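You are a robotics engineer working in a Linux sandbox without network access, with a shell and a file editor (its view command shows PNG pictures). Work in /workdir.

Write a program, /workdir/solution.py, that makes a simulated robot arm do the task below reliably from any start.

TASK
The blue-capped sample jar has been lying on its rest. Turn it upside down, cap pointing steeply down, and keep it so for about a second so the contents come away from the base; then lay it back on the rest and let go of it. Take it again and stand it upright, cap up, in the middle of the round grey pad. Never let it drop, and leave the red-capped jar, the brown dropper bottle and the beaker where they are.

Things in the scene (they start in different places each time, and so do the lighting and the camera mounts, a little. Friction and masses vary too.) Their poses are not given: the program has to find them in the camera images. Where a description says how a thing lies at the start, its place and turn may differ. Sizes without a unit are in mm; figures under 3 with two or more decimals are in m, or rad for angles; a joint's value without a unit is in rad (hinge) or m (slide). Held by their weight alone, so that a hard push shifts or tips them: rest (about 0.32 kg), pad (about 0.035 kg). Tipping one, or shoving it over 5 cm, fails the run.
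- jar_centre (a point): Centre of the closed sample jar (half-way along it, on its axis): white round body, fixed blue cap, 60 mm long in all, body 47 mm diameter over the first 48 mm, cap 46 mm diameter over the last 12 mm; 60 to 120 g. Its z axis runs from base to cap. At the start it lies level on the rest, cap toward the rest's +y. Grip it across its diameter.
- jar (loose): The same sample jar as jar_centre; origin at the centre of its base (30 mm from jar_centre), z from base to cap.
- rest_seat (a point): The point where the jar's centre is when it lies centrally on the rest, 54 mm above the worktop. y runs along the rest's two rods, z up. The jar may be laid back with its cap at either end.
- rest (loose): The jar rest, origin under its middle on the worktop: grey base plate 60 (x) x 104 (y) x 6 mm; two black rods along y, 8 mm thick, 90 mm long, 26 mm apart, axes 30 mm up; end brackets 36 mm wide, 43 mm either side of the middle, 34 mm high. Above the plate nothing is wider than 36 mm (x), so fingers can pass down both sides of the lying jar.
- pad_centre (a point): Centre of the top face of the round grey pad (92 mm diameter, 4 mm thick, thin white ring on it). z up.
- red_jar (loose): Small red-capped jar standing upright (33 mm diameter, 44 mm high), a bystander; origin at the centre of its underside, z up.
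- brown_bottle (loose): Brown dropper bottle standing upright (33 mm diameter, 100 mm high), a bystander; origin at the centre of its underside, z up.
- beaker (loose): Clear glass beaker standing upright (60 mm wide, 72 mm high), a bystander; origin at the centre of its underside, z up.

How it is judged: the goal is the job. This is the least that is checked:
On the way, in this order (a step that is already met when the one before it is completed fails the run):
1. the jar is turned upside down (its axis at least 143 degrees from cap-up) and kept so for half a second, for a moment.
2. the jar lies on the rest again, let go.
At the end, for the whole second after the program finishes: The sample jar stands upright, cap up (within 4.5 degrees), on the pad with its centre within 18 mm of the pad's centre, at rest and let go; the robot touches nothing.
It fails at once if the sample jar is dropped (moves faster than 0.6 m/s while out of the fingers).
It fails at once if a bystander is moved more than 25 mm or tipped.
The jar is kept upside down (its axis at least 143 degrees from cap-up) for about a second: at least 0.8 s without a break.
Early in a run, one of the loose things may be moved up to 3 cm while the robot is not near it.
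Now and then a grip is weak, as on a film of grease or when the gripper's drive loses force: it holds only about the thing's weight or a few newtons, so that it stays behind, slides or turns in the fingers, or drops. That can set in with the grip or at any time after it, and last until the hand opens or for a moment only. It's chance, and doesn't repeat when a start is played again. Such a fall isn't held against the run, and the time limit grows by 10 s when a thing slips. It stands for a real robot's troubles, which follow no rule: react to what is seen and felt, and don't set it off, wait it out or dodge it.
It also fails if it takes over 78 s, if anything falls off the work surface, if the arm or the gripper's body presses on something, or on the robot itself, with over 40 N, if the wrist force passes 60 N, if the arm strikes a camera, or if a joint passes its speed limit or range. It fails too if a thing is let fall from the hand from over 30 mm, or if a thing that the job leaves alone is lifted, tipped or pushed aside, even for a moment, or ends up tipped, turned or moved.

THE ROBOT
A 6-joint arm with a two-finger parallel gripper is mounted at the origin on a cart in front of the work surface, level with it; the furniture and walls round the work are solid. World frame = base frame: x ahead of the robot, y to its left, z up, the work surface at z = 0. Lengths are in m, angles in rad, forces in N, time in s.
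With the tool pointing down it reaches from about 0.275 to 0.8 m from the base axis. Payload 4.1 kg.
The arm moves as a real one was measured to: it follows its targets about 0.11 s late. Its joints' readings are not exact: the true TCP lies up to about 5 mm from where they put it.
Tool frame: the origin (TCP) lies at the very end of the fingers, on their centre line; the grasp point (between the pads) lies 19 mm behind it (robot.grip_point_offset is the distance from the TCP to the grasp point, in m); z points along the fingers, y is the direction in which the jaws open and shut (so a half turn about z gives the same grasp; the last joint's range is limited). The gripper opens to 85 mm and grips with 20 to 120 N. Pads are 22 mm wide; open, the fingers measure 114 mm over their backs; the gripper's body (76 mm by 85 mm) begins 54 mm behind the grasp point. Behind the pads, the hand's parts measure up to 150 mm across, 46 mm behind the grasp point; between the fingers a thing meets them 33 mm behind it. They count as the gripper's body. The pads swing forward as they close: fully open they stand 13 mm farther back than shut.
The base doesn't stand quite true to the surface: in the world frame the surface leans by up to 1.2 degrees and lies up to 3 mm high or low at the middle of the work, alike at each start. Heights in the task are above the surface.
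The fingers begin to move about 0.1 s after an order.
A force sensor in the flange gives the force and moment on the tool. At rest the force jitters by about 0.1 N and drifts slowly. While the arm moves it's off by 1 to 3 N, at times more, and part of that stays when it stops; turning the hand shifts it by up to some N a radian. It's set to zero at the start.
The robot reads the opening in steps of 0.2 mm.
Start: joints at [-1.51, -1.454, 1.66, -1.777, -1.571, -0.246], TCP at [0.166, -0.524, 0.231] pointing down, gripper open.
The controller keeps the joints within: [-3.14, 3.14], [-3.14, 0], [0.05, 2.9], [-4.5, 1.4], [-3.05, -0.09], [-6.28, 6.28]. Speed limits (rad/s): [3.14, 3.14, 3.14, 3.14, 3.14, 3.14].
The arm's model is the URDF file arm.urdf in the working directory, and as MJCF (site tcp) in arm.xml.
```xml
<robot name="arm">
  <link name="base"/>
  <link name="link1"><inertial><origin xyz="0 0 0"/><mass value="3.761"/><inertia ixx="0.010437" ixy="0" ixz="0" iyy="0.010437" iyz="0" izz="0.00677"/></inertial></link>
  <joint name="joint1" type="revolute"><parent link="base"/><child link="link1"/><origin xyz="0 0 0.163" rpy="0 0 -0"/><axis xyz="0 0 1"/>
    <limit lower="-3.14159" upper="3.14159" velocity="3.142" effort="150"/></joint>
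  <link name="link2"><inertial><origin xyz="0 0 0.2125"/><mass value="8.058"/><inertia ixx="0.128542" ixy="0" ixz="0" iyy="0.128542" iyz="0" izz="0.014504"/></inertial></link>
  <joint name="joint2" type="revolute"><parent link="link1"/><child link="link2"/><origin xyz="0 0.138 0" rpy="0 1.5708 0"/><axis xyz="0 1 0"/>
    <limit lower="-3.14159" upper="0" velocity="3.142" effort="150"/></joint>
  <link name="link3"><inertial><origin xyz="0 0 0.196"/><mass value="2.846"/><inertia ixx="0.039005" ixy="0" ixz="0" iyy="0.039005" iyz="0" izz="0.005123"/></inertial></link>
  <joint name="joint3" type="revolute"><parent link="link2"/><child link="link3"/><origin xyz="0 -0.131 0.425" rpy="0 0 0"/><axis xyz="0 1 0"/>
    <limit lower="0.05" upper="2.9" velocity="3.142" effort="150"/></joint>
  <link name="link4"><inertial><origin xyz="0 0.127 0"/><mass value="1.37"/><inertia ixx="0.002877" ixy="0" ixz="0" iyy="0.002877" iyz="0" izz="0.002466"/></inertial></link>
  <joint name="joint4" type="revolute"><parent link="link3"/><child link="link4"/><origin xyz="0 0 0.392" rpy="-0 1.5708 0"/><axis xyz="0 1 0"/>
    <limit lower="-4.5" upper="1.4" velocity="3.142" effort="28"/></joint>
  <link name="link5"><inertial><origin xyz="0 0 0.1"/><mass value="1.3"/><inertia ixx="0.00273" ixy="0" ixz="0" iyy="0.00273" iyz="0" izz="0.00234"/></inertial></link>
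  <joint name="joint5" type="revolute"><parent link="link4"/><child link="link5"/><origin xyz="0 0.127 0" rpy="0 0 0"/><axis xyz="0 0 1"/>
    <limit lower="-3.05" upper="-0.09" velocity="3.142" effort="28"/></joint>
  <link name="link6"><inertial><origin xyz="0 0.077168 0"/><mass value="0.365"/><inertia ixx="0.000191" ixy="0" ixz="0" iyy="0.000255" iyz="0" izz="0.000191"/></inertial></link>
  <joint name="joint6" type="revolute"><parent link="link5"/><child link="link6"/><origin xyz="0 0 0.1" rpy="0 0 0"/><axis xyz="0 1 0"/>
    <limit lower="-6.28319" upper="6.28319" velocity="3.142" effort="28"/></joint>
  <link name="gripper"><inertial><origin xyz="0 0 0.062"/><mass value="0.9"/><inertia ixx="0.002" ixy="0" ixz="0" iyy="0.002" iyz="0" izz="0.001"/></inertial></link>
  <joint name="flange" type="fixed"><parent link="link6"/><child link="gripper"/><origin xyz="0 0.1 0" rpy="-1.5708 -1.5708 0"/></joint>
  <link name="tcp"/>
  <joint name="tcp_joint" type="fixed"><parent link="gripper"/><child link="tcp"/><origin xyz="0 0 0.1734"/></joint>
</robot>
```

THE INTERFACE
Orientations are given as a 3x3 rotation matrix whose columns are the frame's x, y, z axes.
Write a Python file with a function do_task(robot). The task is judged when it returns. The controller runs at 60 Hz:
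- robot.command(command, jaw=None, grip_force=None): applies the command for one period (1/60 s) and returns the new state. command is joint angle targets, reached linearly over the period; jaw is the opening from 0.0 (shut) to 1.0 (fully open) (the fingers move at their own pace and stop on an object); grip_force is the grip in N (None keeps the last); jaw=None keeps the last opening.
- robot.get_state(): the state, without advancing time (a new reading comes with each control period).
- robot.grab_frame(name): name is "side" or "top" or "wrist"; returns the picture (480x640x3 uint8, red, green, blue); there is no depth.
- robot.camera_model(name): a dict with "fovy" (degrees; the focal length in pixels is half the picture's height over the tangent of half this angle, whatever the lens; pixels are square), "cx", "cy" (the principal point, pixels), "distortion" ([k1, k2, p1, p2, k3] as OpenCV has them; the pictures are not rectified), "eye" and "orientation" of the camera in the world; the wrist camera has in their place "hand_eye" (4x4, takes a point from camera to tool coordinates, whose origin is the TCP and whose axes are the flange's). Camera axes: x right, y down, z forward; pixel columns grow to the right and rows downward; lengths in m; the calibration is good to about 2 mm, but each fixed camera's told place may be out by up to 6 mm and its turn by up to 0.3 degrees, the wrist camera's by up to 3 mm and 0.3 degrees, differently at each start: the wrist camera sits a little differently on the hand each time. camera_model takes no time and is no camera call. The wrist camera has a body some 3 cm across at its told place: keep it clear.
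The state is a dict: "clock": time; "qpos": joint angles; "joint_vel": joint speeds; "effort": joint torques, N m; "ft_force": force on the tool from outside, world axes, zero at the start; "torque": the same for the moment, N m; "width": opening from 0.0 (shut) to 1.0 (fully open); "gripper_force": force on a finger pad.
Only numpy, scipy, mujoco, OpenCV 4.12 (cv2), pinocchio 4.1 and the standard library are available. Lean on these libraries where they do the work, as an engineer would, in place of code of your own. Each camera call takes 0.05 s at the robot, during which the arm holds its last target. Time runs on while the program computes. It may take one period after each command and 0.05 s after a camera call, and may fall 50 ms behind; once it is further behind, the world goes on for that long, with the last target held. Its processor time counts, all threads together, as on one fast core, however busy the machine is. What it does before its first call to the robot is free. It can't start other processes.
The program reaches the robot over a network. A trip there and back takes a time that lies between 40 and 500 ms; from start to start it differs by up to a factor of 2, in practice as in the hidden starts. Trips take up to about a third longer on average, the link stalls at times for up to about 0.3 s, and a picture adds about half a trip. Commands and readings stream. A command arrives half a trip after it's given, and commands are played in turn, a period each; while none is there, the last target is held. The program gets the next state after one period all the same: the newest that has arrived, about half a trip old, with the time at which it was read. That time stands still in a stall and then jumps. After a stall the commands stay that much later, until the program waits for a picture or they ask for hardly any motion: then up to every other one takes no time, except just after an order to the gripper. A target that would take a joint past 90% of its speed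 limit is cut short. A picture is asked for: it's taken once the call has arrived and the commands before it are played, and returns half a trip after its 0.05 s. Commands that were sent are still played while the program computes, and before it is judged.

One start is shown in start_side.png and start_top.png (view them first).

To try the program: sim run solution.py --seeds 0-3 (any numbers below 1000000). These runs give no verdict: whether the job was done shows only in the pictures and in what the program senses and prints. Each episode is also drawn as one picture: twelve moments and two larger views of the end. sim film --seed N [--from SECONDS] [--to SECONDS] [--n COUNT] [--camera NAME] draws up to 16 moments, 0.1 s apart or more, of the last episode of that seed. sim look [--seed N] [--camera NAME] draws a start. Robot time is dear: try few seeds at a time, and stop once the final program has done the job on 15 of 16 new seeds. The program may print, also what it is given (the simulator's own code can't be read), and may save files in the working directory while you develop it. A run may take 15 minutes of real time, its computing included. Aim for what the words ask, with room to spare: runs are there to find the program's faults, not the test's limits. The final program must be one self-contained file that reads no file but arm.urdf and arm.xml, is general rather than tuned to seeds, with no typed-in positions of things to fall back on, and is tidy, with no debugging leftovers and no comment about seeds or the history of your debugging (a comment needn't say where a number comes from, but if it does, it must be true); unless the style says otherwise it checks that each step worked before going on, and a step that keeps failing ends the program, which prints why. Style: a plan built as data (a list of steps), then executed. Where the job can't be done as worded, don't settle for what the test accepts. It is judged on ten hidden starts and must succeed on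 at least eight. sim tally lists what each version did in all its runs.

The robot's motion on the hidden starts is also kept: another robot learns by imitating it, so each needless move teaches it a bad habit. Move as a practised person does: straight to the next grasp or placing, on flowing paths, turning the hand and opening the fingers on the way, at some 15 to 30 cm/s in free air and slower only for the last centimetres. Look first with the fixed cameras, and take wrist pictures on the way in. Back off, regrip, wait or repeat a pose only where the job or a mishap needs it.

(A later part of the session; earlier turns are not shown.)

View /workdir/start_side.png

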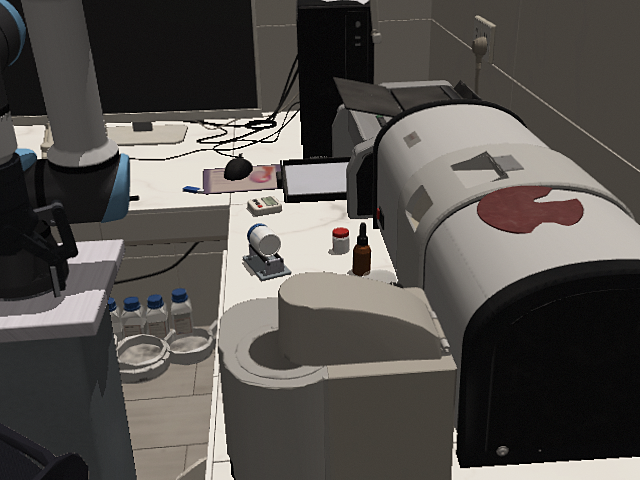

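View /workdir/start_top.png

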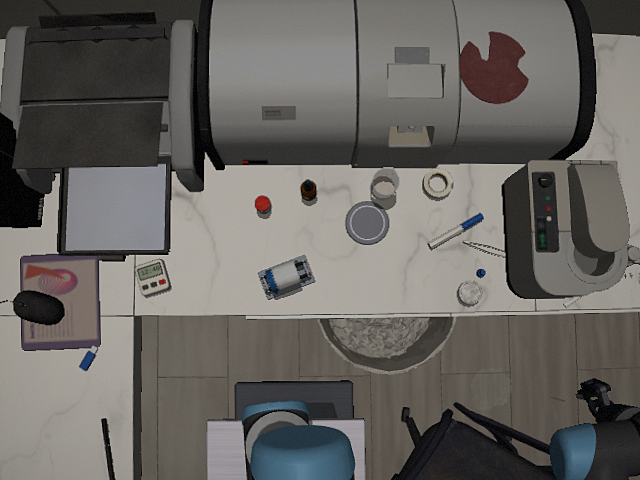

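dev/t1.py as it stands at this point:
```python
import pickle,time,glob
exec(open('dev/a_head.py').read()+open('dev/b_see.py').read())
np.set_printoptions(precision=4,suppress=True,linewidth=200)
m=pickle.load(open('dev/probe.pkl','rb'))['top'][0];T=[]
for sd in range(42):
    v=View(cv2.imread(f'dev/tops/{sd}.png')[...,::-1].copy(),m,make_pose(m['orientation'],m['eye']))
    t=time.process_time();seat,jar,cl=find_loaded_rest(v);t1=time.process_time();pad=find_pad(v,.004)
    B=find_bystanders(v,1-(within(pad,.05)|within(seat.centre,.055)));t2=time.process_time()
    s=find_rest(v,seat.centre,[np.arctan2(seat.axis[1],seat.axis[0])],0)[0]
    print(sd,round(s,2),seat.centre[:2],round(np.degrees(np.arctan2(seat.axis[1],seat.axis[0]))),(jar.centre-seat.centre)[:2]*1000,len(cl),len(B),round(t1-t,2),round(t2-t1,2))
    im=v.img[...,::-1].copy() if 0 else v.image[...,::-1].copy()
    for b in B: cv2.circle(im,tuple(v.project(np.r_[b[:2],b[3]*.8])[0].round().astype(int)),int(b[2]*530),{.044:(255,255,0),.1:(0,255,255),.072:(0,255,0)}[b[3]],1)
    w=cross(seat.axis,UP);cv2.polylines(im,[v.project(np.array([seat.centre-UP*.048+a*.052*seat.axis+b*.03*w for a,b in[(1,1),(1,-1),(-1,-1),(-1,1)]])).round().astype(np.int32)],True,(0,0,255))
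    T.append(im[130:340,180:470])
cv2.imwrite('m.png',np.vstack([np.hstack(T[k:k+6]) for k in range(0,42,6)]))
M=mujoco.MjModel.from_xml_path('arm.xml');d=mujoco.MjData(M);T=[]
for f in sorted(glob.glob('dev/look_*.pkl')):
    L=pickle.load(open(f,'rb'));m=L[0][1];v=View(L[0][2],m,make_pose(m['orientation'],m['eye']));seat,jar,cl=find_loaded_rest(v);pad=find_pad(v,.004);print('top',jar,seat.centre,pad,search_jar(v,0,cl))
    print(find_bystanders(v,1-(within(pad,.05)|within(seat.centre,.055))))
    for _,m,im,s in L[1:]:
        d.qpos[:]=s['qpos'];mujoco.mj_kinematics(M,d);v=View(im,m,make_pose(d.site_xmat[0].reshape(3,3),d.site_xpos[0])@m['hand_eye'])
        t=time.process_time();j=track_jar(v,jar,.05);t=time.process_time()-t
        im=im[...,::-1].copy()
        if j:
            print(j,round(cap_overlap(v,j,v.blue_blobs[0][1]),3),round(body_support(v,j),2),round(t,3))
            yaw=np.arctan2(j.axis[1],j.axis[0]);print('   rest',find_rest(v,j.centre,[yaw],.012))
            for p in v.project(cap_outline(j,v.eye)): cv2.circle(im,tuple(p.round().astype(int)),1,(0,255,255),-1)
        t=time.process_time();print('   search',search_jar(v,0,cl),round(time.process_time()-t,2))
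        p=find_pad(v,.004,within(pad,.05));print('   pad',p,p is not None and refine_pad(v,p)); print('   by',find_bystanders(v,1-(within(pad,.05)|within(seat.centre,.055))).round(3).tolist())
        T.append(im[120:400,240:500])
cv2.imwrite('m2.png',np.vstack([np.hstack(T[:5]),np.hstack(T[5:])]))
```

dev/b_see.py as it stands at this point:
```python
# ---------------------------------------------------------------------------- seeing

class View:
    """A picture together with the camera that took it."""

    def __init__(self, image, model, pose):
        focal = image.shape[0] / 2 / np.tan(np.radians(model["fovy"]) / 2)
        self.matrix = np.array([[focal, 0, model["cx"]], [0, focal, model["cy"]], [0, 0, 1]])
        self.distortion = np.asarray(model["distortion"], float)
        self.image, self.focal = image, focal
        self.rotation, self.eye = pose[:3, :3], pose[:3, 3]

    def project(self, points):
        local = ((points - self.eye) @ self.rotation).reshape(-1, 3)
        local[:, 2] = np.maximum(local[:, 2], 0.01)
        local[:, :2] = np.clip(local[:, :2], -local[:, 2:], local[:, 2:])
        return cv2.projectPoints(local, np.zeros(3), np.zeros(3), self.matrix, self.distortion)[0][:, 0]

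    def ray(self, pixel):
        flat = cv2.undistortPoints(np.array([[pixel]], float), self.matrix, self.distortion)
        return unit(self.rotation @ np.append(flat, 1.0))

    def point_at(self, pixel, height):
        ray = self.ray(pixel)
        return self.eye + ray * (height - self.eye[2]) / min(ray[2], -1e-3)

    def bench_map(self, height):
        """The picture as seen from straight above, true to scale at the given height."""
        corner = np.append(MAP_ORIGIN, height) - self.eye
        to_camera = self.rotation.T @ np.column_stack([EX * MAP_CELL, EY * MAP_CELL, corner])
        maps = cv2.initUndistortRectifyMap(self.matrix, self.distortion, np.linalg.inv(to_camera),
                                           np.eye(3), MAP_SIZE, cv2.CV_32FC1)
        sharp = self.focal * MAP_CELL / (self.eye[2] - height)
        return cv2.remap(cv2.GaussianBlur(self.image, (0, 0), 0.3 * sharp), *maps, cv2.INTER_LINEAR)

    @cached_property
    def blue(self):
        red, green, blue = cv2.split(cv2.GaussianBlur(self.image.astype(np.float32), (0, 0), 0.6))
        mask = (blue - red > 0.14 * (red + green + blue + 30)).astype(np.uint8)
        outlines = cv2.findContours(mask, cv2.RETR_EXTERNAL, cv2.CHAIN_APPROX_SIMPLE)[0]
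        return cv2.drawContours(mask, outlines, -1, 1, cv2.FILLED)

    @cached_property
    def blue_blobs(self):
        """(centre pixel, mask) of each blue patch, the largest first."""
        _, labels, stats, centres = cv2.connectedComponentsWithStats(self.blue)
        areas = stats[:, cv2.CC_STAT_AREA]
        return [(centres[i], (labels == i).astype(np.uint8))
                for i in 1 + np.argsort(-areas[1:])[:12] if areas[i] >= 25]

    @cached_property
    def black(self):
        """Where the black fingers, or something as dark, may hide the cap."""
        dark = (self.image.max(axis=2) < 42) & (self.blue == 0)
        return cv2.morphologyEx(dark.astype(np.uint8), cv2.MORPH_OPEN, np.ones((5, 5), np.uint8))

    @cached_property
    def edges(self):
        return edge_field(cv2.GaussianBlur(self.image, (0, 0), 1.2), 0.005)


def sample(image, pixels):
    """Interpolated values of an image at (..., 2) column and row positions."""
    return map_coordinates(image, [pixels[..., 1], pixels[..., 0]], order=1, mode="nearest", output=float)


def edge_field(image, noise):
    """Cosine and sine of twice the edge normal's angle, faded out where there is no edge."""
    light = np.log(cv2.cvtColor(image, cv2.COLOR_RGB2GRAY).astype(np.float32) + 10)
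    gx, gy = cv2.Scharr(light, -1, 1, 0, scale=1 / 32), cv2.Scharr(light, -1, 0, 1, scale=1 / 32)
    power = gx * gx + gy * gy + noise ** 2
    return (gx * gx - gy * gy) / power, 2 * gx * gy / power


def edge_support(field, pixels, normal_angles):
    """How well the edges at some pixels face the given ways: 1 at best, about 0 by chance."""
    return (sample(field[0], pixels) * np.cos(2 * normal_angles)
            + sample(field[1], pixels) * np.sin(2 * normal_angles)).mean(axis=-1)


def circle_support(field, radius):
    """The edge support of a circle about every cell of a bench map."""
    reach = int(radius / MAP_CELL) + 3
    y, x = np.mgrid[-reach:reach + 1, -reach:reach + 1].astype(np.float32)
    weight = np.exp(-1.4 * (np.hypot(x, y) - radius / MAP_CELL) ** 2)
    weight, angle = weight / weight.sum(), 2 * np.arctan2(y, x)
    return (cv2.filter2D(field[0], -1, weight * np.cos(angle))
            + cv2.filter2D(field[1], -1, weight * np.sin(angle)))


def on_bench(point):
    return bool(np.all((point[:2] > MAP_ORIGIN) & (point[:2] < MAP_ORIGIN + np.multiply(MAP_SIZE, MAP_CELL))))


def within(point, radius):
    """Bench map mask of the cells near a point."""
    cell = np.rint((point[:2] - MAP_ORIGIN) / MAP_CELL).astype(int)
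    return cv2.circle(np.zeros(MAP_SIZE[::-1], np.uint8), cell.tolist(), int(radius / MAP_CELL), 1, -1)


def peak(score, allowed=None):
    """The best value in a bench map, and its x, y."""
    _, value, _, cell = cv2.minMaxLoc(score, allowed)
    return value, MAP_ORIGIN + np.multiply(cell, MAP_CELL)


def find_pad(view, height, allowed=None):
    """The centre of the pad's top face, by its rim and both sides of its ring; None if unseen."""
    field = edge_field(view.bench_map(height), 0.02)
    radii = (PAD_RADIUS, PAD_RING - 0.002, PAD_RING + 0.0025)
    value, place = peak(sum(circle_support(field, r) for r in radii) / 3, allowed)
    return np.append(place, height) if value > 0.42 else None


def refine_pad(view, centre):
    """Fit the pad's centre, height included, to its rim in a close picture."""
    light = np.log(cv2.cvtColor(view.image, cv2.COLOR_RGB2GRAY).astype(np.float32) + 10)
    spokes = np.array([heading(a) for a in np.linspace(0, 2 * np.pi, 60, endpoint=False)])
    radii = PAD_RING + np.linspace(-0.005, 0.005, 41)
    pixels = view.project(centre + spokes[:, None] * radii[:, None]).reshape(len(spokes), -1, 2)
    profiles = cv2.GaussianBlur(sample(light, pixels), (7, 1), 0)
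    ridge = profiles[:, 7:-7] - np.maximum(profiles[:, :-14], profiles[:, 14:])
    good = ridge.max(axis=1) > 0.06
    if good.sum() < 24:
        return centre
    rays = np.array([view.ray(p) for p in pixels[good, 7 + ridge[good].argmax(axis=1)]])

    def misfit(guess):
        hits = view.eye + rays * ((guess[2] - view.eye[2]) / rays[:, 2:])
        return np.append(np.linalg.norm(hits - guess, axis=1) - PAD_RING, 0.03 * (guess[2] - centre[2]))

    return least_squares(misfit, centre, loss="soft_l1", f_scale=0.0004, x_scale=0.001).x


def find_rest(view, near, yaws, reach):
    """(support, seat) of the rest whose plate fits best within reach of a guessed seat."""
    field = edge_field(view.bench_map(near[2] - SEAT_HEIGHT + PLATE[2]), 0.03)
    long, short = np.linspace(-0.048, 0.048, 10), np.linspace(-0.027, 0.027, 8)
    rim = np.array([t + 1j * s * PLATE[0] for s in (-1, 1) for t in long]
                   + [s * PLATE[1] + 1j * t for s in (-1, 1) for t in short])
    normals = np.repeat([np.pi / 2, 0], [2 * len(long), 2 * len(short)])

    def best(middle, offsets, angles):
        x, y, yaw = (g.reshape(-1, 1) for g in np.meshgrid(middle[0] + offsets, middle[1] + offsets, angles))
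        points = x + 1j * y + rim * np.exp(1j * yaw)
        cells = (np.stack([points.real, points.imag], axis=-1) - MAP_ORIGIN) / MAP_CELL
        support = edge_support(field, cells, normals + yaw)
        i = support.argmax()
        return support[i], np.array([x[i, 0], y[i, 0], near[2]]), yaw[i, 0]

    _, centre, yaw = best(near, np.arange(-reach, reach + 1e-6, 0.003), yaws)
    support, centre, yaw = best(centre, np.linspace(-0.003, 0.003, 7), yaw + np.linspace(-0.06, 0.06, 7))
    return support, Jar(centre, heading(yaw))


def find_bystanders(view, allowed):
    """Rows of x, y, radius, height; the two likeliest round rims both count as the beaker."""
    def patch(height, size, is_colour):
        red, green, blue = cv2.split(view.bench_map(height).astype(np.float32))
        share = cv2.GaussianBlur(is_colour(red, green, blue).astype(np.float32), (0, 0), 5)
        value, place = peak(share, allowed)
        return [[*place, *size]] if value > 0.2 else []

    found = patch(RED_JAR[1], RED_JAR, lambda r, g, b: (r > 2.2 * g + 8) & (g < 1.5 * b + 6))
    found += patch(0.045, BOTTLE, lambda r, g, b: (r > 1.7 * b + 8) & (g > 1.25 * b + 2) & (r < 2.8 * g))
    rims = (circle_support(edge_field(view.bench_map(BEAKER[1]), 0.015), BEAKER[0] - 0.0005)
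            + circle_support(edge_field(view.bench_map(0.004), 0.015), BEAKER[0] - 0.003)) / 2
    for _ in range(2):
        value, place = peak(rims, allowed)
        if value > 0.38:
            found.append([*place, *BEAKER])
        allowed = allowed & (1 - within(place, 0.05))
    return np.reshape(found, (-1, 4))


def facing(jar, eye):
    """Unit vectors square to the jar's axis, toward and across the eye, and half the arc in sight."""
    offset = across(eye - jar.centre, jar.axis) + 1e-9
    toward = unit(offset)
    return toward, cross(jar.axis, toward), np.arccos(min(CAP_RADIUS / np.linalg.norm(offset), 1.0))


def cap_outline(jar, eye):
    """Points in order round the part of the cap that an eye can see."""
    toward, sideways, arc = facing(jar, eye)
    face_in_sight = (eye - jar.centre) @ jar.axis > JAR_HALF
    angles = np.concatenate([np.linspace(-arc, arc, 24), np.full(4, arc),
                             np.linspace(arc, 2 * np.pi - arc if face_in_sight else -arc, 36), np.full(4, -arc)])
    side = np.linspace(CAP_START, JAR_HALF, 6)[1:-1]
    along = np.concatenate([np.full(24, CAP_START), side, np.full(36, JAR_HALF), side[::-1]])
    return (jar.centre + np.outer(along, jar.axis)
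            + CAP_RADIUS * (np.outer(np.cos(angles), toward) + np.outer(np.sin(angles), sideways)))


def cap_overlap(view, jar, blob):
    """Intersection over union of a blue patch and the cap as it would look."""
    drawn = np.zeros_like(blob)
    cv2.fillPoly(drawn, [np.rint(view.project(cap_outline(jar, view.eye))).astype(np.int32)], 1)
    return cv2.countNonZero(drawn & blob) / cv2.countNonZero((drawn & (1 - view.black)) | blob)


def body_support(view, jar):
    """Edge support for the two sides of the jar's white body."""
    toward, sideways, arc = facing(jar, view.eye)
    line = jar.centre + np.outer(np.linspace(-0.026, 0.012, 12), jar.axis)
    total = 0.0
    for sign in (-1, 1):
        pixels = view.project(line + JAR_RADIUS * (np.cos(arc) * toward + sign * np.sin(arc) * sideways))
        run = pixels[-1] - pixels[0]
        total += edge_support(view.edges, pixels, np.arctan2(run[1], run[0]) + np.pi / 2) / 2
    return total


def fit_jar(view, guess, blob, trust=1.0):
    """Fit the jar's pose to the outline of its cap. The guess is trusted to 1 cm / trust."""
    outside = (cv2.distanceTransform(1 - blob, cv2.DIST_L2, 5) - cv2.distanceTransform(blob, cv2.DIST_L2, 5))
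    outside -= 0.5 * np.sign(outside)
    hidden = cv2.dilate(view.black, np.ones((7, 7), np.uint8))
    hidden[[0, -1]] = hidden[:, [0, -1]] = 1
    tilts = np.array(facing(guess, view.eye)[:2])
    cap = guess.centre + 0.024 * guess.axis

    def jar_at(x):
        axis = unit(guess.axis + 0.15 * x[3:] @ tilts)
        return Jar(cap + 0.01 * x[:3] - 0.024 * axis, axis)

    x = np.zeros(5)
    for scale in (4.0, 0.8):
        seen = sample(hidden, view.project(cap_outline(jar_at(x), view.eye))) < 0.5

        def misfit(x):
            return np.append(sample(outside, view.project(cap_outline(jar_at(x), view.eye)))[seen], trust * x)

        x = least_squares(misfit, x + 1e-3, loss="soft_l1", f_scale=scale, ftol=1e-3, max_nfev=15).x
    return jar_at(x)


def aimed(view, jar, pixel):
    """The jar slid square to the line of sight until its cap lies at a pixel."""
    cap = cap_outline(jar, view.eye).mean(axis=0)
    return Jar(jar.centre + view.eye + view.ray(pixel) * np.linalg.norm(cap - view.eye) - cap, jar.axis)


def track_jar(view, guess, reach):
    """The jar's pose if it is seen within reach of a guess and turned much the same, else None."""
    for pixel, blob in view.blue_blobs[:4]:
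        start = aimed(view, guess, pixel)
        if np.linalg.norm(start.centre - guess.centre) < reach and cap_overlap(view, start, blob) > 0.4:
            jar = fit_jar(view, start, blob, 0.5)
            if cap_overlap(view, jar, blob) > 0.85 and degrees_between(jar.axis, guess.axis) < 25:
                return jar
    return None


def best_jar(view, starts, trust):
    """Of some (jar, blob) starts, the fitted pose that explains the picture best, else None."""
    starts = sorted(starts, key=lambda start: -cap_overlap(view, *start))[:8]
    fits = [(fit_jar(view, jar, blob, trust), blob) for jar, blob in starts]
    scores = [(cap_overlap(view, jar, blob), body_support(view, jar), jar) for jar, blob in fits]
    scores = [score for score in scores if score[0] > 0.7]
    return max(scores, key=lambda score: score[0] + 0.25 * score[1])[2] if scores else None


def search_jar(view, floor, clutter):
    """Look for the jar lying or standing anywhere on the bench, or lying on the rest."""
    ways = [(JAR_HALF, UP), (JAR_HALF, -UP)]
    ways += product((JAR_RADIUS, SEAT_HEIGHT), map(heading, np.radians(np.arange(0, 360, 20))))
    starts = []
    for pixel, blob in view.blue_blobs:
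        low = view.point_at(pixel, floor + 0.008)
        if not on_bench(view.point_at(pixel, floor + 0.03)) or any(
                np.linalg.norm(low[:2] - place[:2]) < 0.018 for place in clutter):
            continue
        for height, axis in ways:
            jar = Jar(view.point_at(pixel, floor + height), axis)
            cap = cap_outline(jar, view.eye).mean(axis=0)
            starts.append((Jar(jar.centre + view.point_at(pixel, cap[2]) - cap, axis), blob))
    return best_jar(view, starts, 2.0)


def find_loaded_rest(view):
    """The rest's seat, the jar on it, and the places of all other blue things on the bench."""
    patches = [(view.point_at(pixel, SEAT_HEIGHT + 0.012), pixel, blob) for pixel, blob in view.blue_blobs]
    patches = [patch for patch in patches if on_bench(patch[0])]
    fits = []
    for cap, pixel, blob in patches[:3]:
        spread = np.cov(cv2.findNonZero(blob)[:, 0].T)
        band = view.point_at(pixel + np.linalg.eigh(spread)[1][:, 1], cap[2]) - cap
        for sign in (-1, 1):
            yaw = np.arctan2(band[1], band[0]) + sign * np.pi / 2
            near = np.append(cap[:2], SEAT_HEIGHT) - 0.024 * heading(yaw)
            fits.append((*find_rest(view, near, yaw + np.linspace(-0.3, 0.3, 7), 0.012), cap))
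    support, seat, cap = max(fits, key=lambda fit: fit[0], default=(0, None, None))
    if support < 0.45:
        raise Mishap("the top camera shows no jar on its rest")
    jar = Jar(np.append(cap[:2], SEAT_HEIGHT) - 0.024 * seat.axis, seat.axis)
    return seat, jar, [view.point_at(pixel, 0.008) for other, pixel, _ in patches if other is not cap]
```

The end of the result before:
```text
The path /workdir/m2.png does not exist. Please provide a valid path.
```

```bash
cd /workdir; python - <<'E'
import cv2,numpy as np
T=[]
for s in (41,6,21,20,34,15):
    im=cv2.imread(f'dev/tops/{s}.png')[150:330,230:500];f=cv2.GaussianBlur(im.astype(np.float32),(0,0),.6);c=(f[...,0]-f[...,2])/(f.sum(2)+30)
    T.append(np.vstack([im,cv2.applyColorMap(np.clip(c*640,0,255).astype(np.uint8),cv2.COLORMAP_JET)]))
cv2.imwrite('m.png',cv2.resize(np.vstack([np.hstack(T[:3]),np.hstack(T[3:])]),None,fx=2,fy=2,interpolation=0))
for s in range(42):
    im=cv2.imread(f'dev/tops/{s}.png')[170:310,200:420];f=cv2.GaussianBlur(im.astype(np.float32),(0,0),.6);c=(f[...,0]-f[...,2])/(f.sum(2)+30)
    print(s,np.sort(c.ravel())[[-40,-500,-15000]].round(2),end=';')
E
```

View /workdir/m.png

```text
0 [ 0.34  0.01 -0.03];1 [ 0.33  0.   -0.05];2 [ 0.34  0.01 -0.04];3 [ 0.35  0.01 -0.02];4 [0.36 0.02 0.  ];5 [0.34 0.01 0.01];6 [ 0.22  0.02 -0.  ];7 [ 0.36  0.01 -0.  ];8 [0.31 0.02 0.02];9 [ 0.35  0.02 -0.01];10 [ 0.18 -0.   -0.04];11 [ 0.35  0.03 -0.03];12 [ 0.36  0.02 -0.01];13 [ 0.2   0.01 -0.02];14 [ 0.34  0.01 -0.04];15 [ 0.21  0.02 -0.  ];16 [0.35 0.01 0.  ];17 [ 0.17 -0.01 -0.04];18 [ 0.34  0.01 -0.04];19 [ 0.24  0.01 -0.03];20 [ 0.32  0.02 -0.03];21 [ 0.18  0.01 -0.  ];22 [0.35 0.02 0.  ];23 [ 0.33 -0.   -0.05];24 [ 0.3   0.02 -0.  ];25 [ 0.19  0.   -0.03];26 [ 0.26  0.02 -0.01];27 [ 0.36  0.01 -0.01];28 [ 0.04  0.02 -0.01];29 [ 0.34 -0.   -0.04];30 [ 0.22  0.02 -0.02];31 [0.35 0.01 0.01];32 [ 0.37  0.03 -0.  ];33 [ 0.38  0.04 -0.01];34 [0.17 0.   0.  ];35 [ 0.16  0.01 -0.01];36 [0.24 0.01 0.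  ];37 [ 0.37  0.01 -0.01];38 [0.25 0.02 0.  ];39 [0.36 0.02 0.01];40 [ 0.22  0.02 -0.  ];41 [ 0.08  0.   -0.03];
```

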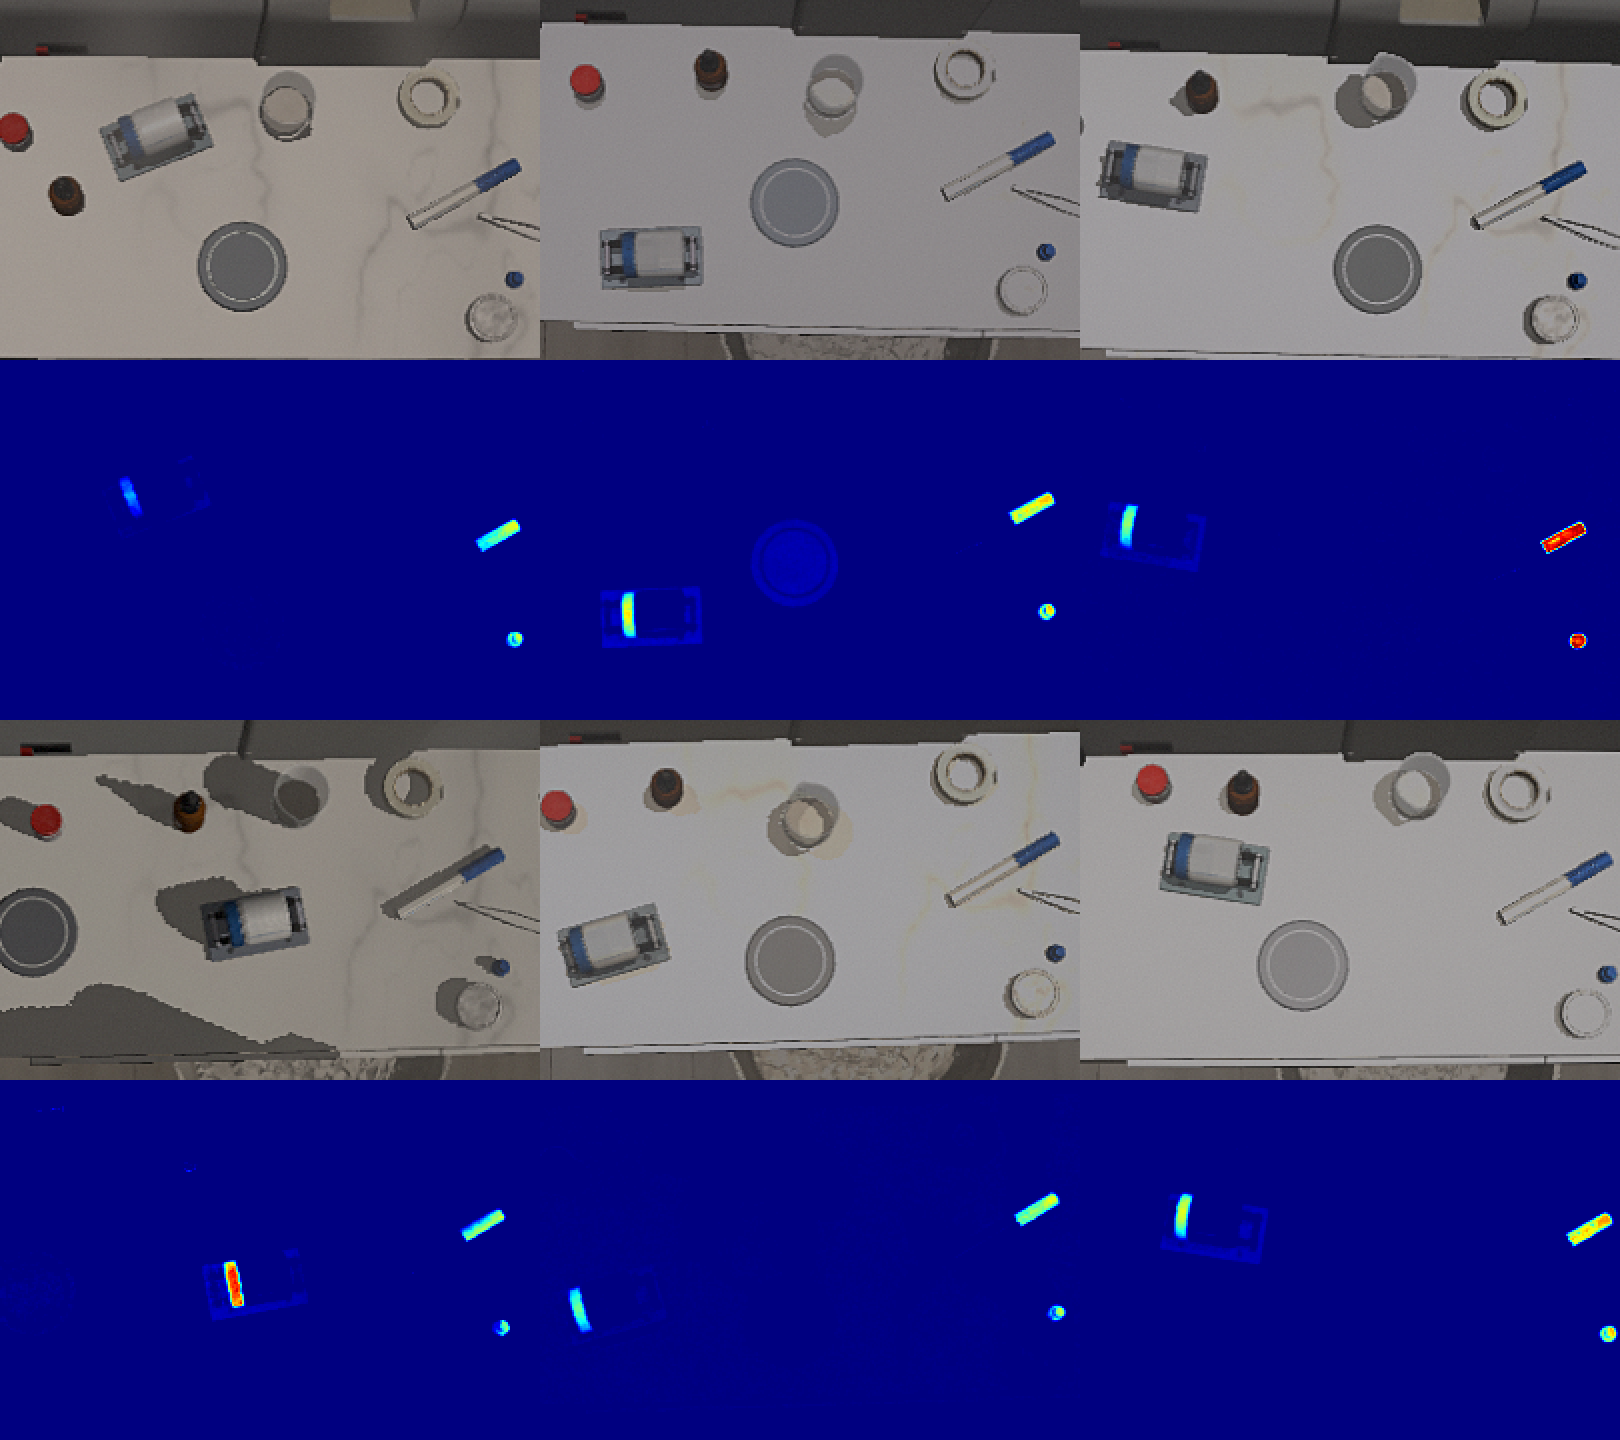

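```bash
cd /workdir; python - <<'E'
s=open('dev/b_see.py').read()
s=s.replace('''        mask = (blue - red > 0.14 * (red + green + blue + 30)).astype(np.uint8)
''','''        total = red + green + blue
        blueness = (blue - red) / (total + 30)
        coarse = total[::8, ::8]
        blueness -= np.median(blueness[::8, ::8][coarse >= np.percentile(coarse, 60)])
        # Glare washes the cap out, so the threshold follows the bluest pixel nearby.
        bluest = cv2.dilate(blueness, np.ones((61, 61), np.uint8))
        mask = ((blueness > np.clip(0.45 * bluest, 0.06, 0.13)) & (bluest > 0.085)).astype(np.uint8)
''')
open('dev/b_see.py','w').write(s)
E
python dev/t1.py | tail -n +38
```

View /workdir/m.png

View /workdir/m2.png

```text
37 0.87 [ 0.4202 -0.1412] 105 [-3.4618  2.8692] 2 4 0.08 0.06
38 0.76 [0.4144 0.0881] 105 [ 0. -3.] 2 3 0.08 0.06
39 0.91 [ 0.4734 -0.1147] 92 [-3.  4.] 2 4 0.08 0.06
40 0.89 [ 0.4286 -0.1522] 80 [-2. -3.] 2 3 0.09 0.06
41 0.81 [ 0.5772 -0.0237] 111 [-0.4461  1.8229] 2 3 0.08 0.06
top Jar(centre=array([ 0.4887, -0.1579,  0.054 ]), axis=array([-0.182 ,  0.9833,  0.    ])) [ 0.4917 -0.1599  0.054 ] [0.488 0.07  0.004] Jar(centre=array([ 0.4936, -0.1602,  0.0236]), axis=array([-0.1776,  0.9835, -0.035 ]))
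[[ 0.596   0.052   0.0165  0.044 ]
 [ 0.594  -0.094   0.0165  0.1   ]
 [ 0.616  -0.204   0.03    0.072 ]
 [ 0.624  -0.324   0.03    0.072 ]]
Jar(centre=array([ 0.4902, -0.1537,  0.0517]), axis=array([-0.1651,  0.9837, -0.0711])) 0.963 0.82 0.085
   rest (np.float64(0.6628393693986724), Jar(centre=array([ 0.4902, -0.1547,  0.0517]), axis=array([-0.1655,  0.9862,  0.    ])))
   search Jar(centre=array([ 0.4902, -0.1534,  0.0507]), axis=array([-0.1661,  0.9839, -0.0651])) 0.55
   pad None False
   by [[0.594, -0.096, 0.016, 0.1]]
Jar(centre=array([ 0.49  , -0.1542,  0.0532]), axis=array([-0.1495,  0.9864, -0.0685])) 0.948 0.92 0.083
   rest (np.float64(0.6753416459862434), Jar(centre=array([ 0.49  , -0.1532,  0.0532]), axis=array([-0.1696,  0.9855,  0.    ])))
   search Jar(centre=array([ 0.4901, -0.1541,  0.0528]), axis=array([-0.15  ,  0.9865, -0.0661])) 0.57
   pad None False
   by [[0.594, -0.096, 0.016, 0.1]]
Jar(centre=array([ 0.491 , -0.1583,  0.0538]), axis=array([-0.1705,  0.9844, -0.0434])) 0.98 0.86 0.1
   rest (np.float64(0.6073509754595406), Jar(centre=array([ 0.492 , -0.1533,  0.0538]), axis=array([-0.1706,  0.9853,  0.    ])))
   search Jar(centre=array([ 0.4908, -0.1585,  0.0532]), axis=array([-0.1593,  0.9869, -0.0239])) 0.5
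   pad None False
   by [[0.558, -0.072, 0.016, 0.1], [0.658, -0.364, 0.03, 0.072], [0.63, -0.22, 0.03, 0.072]]
   search None 0.65
   pad [0.488 0.05  0.004] [0.4875 0.0493 0.008 ]
   by [[0.594, 0.054, 0.016, 0.044]]
   search None 0.63
   pad None False
   by []
top Jar(centre=array([ 0.5379, -0.0642,  0.054 ]), axis=array([0.0948, 0.9955, 0.    ])) [ 0.5404 -0.0672  0.054 ] [ 0.442 -0.156  0.004] Jar(centre=array([ 0.5454, -0.0646,  0.0219]), axis=array([ 0.0858,  0.9953, -0.044 ]))
[[ 0.624   0.104   0.0165  0.044 ]
 [ 0.624  -0.068   0.0165  0.1   ]
 [ 0.606  -0.178   0.03    0.072 ]
 [ 0.624  -0.318   0.03    0.072 ]]
Jar(centre=array([ 0.5362, -0.0691,  0.0498]), axis=array([ 0.0984,  0.9933, -0.06  ])) 0.964 0.97 0.075
   rest (np.float64(0.7697270411049636), Jar(centre=array([ 0.5362, -0.0711,  0.0498]), axis=array([0.0986, 0.9951, 0.    ])))
   search Jar(centre=array([ 0.5364, -0.0688,  0.0486]), axis=array([ 0.0957,  0.9942, -0.0486])) 0.45
   pad None False
   by [[0.616, -0.07, 0.016, 0.1]]
Jar(centre=array([ 0.5365, -0.0698,  0.0494]), axis=array([ 0.0996,  0.994 , -0.0451])) 0.964 0.98 0.07
   rest (np.float64(0.73957166441034), Jar(centre=array([ 0.5375, -0.0718,  0.0494]), axis=array([0.1196, 0.9928, 0.    ])))
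   search Jar(centre=array([ 0.5364, -0.0698,  0.0496]), axis=array([ 0.099 ,  0.9941, -0.0442])) 0.49
   pad None False
   by [[0.616, -0.068, 0.016, 0.1]]
Jar(centre=array([ 0.5352, -0.077 ,  0.0552]), axis=array([ 0.0875,  0.9953, -0.0409])) 0.979 0.84 0.076
   rest (np.float64(0.6852916941664805), Jar(centre=array([ 0.5362, -0.072 ,  0.0552]), axis=array([0.1273, 0.9919, 0.    ])))
   search Jar(centre=array([ 0.5332, -0.0773,  0.0542]), axis=array([ 0.1667,  0.986 , -0.0092])) 0.65
   pad [ 0.444 -0.182  0.004] [ 0.4435 -0.1851  0.0042]
   by [[0.63, -0.078, 0.016, 0.1]]
   search Jar(centre=array([ 0.4934, -0.0826,  0.0453]), axis=array([ 0.468 ,  0.8835, -0.02  ])) 0.5
   pad [ 0.446 -0.18   0.004] [ 0.4463 -0.1793  0.0032]
   by [[0.622, 0.1, 0.016, 0.044], [0.616, -0.076, 0.016, 0.1]]
   search Jar(centre=array([ 0.4961, -0.0774,  0.0417]), axis=array([0.4741, 0.8799, 0.0328])) 0.51
   pad None False
   by [[0.62, 0.1, 0.016, 0.044], [0.62, -0.076, 0.016, 0.1]]
```

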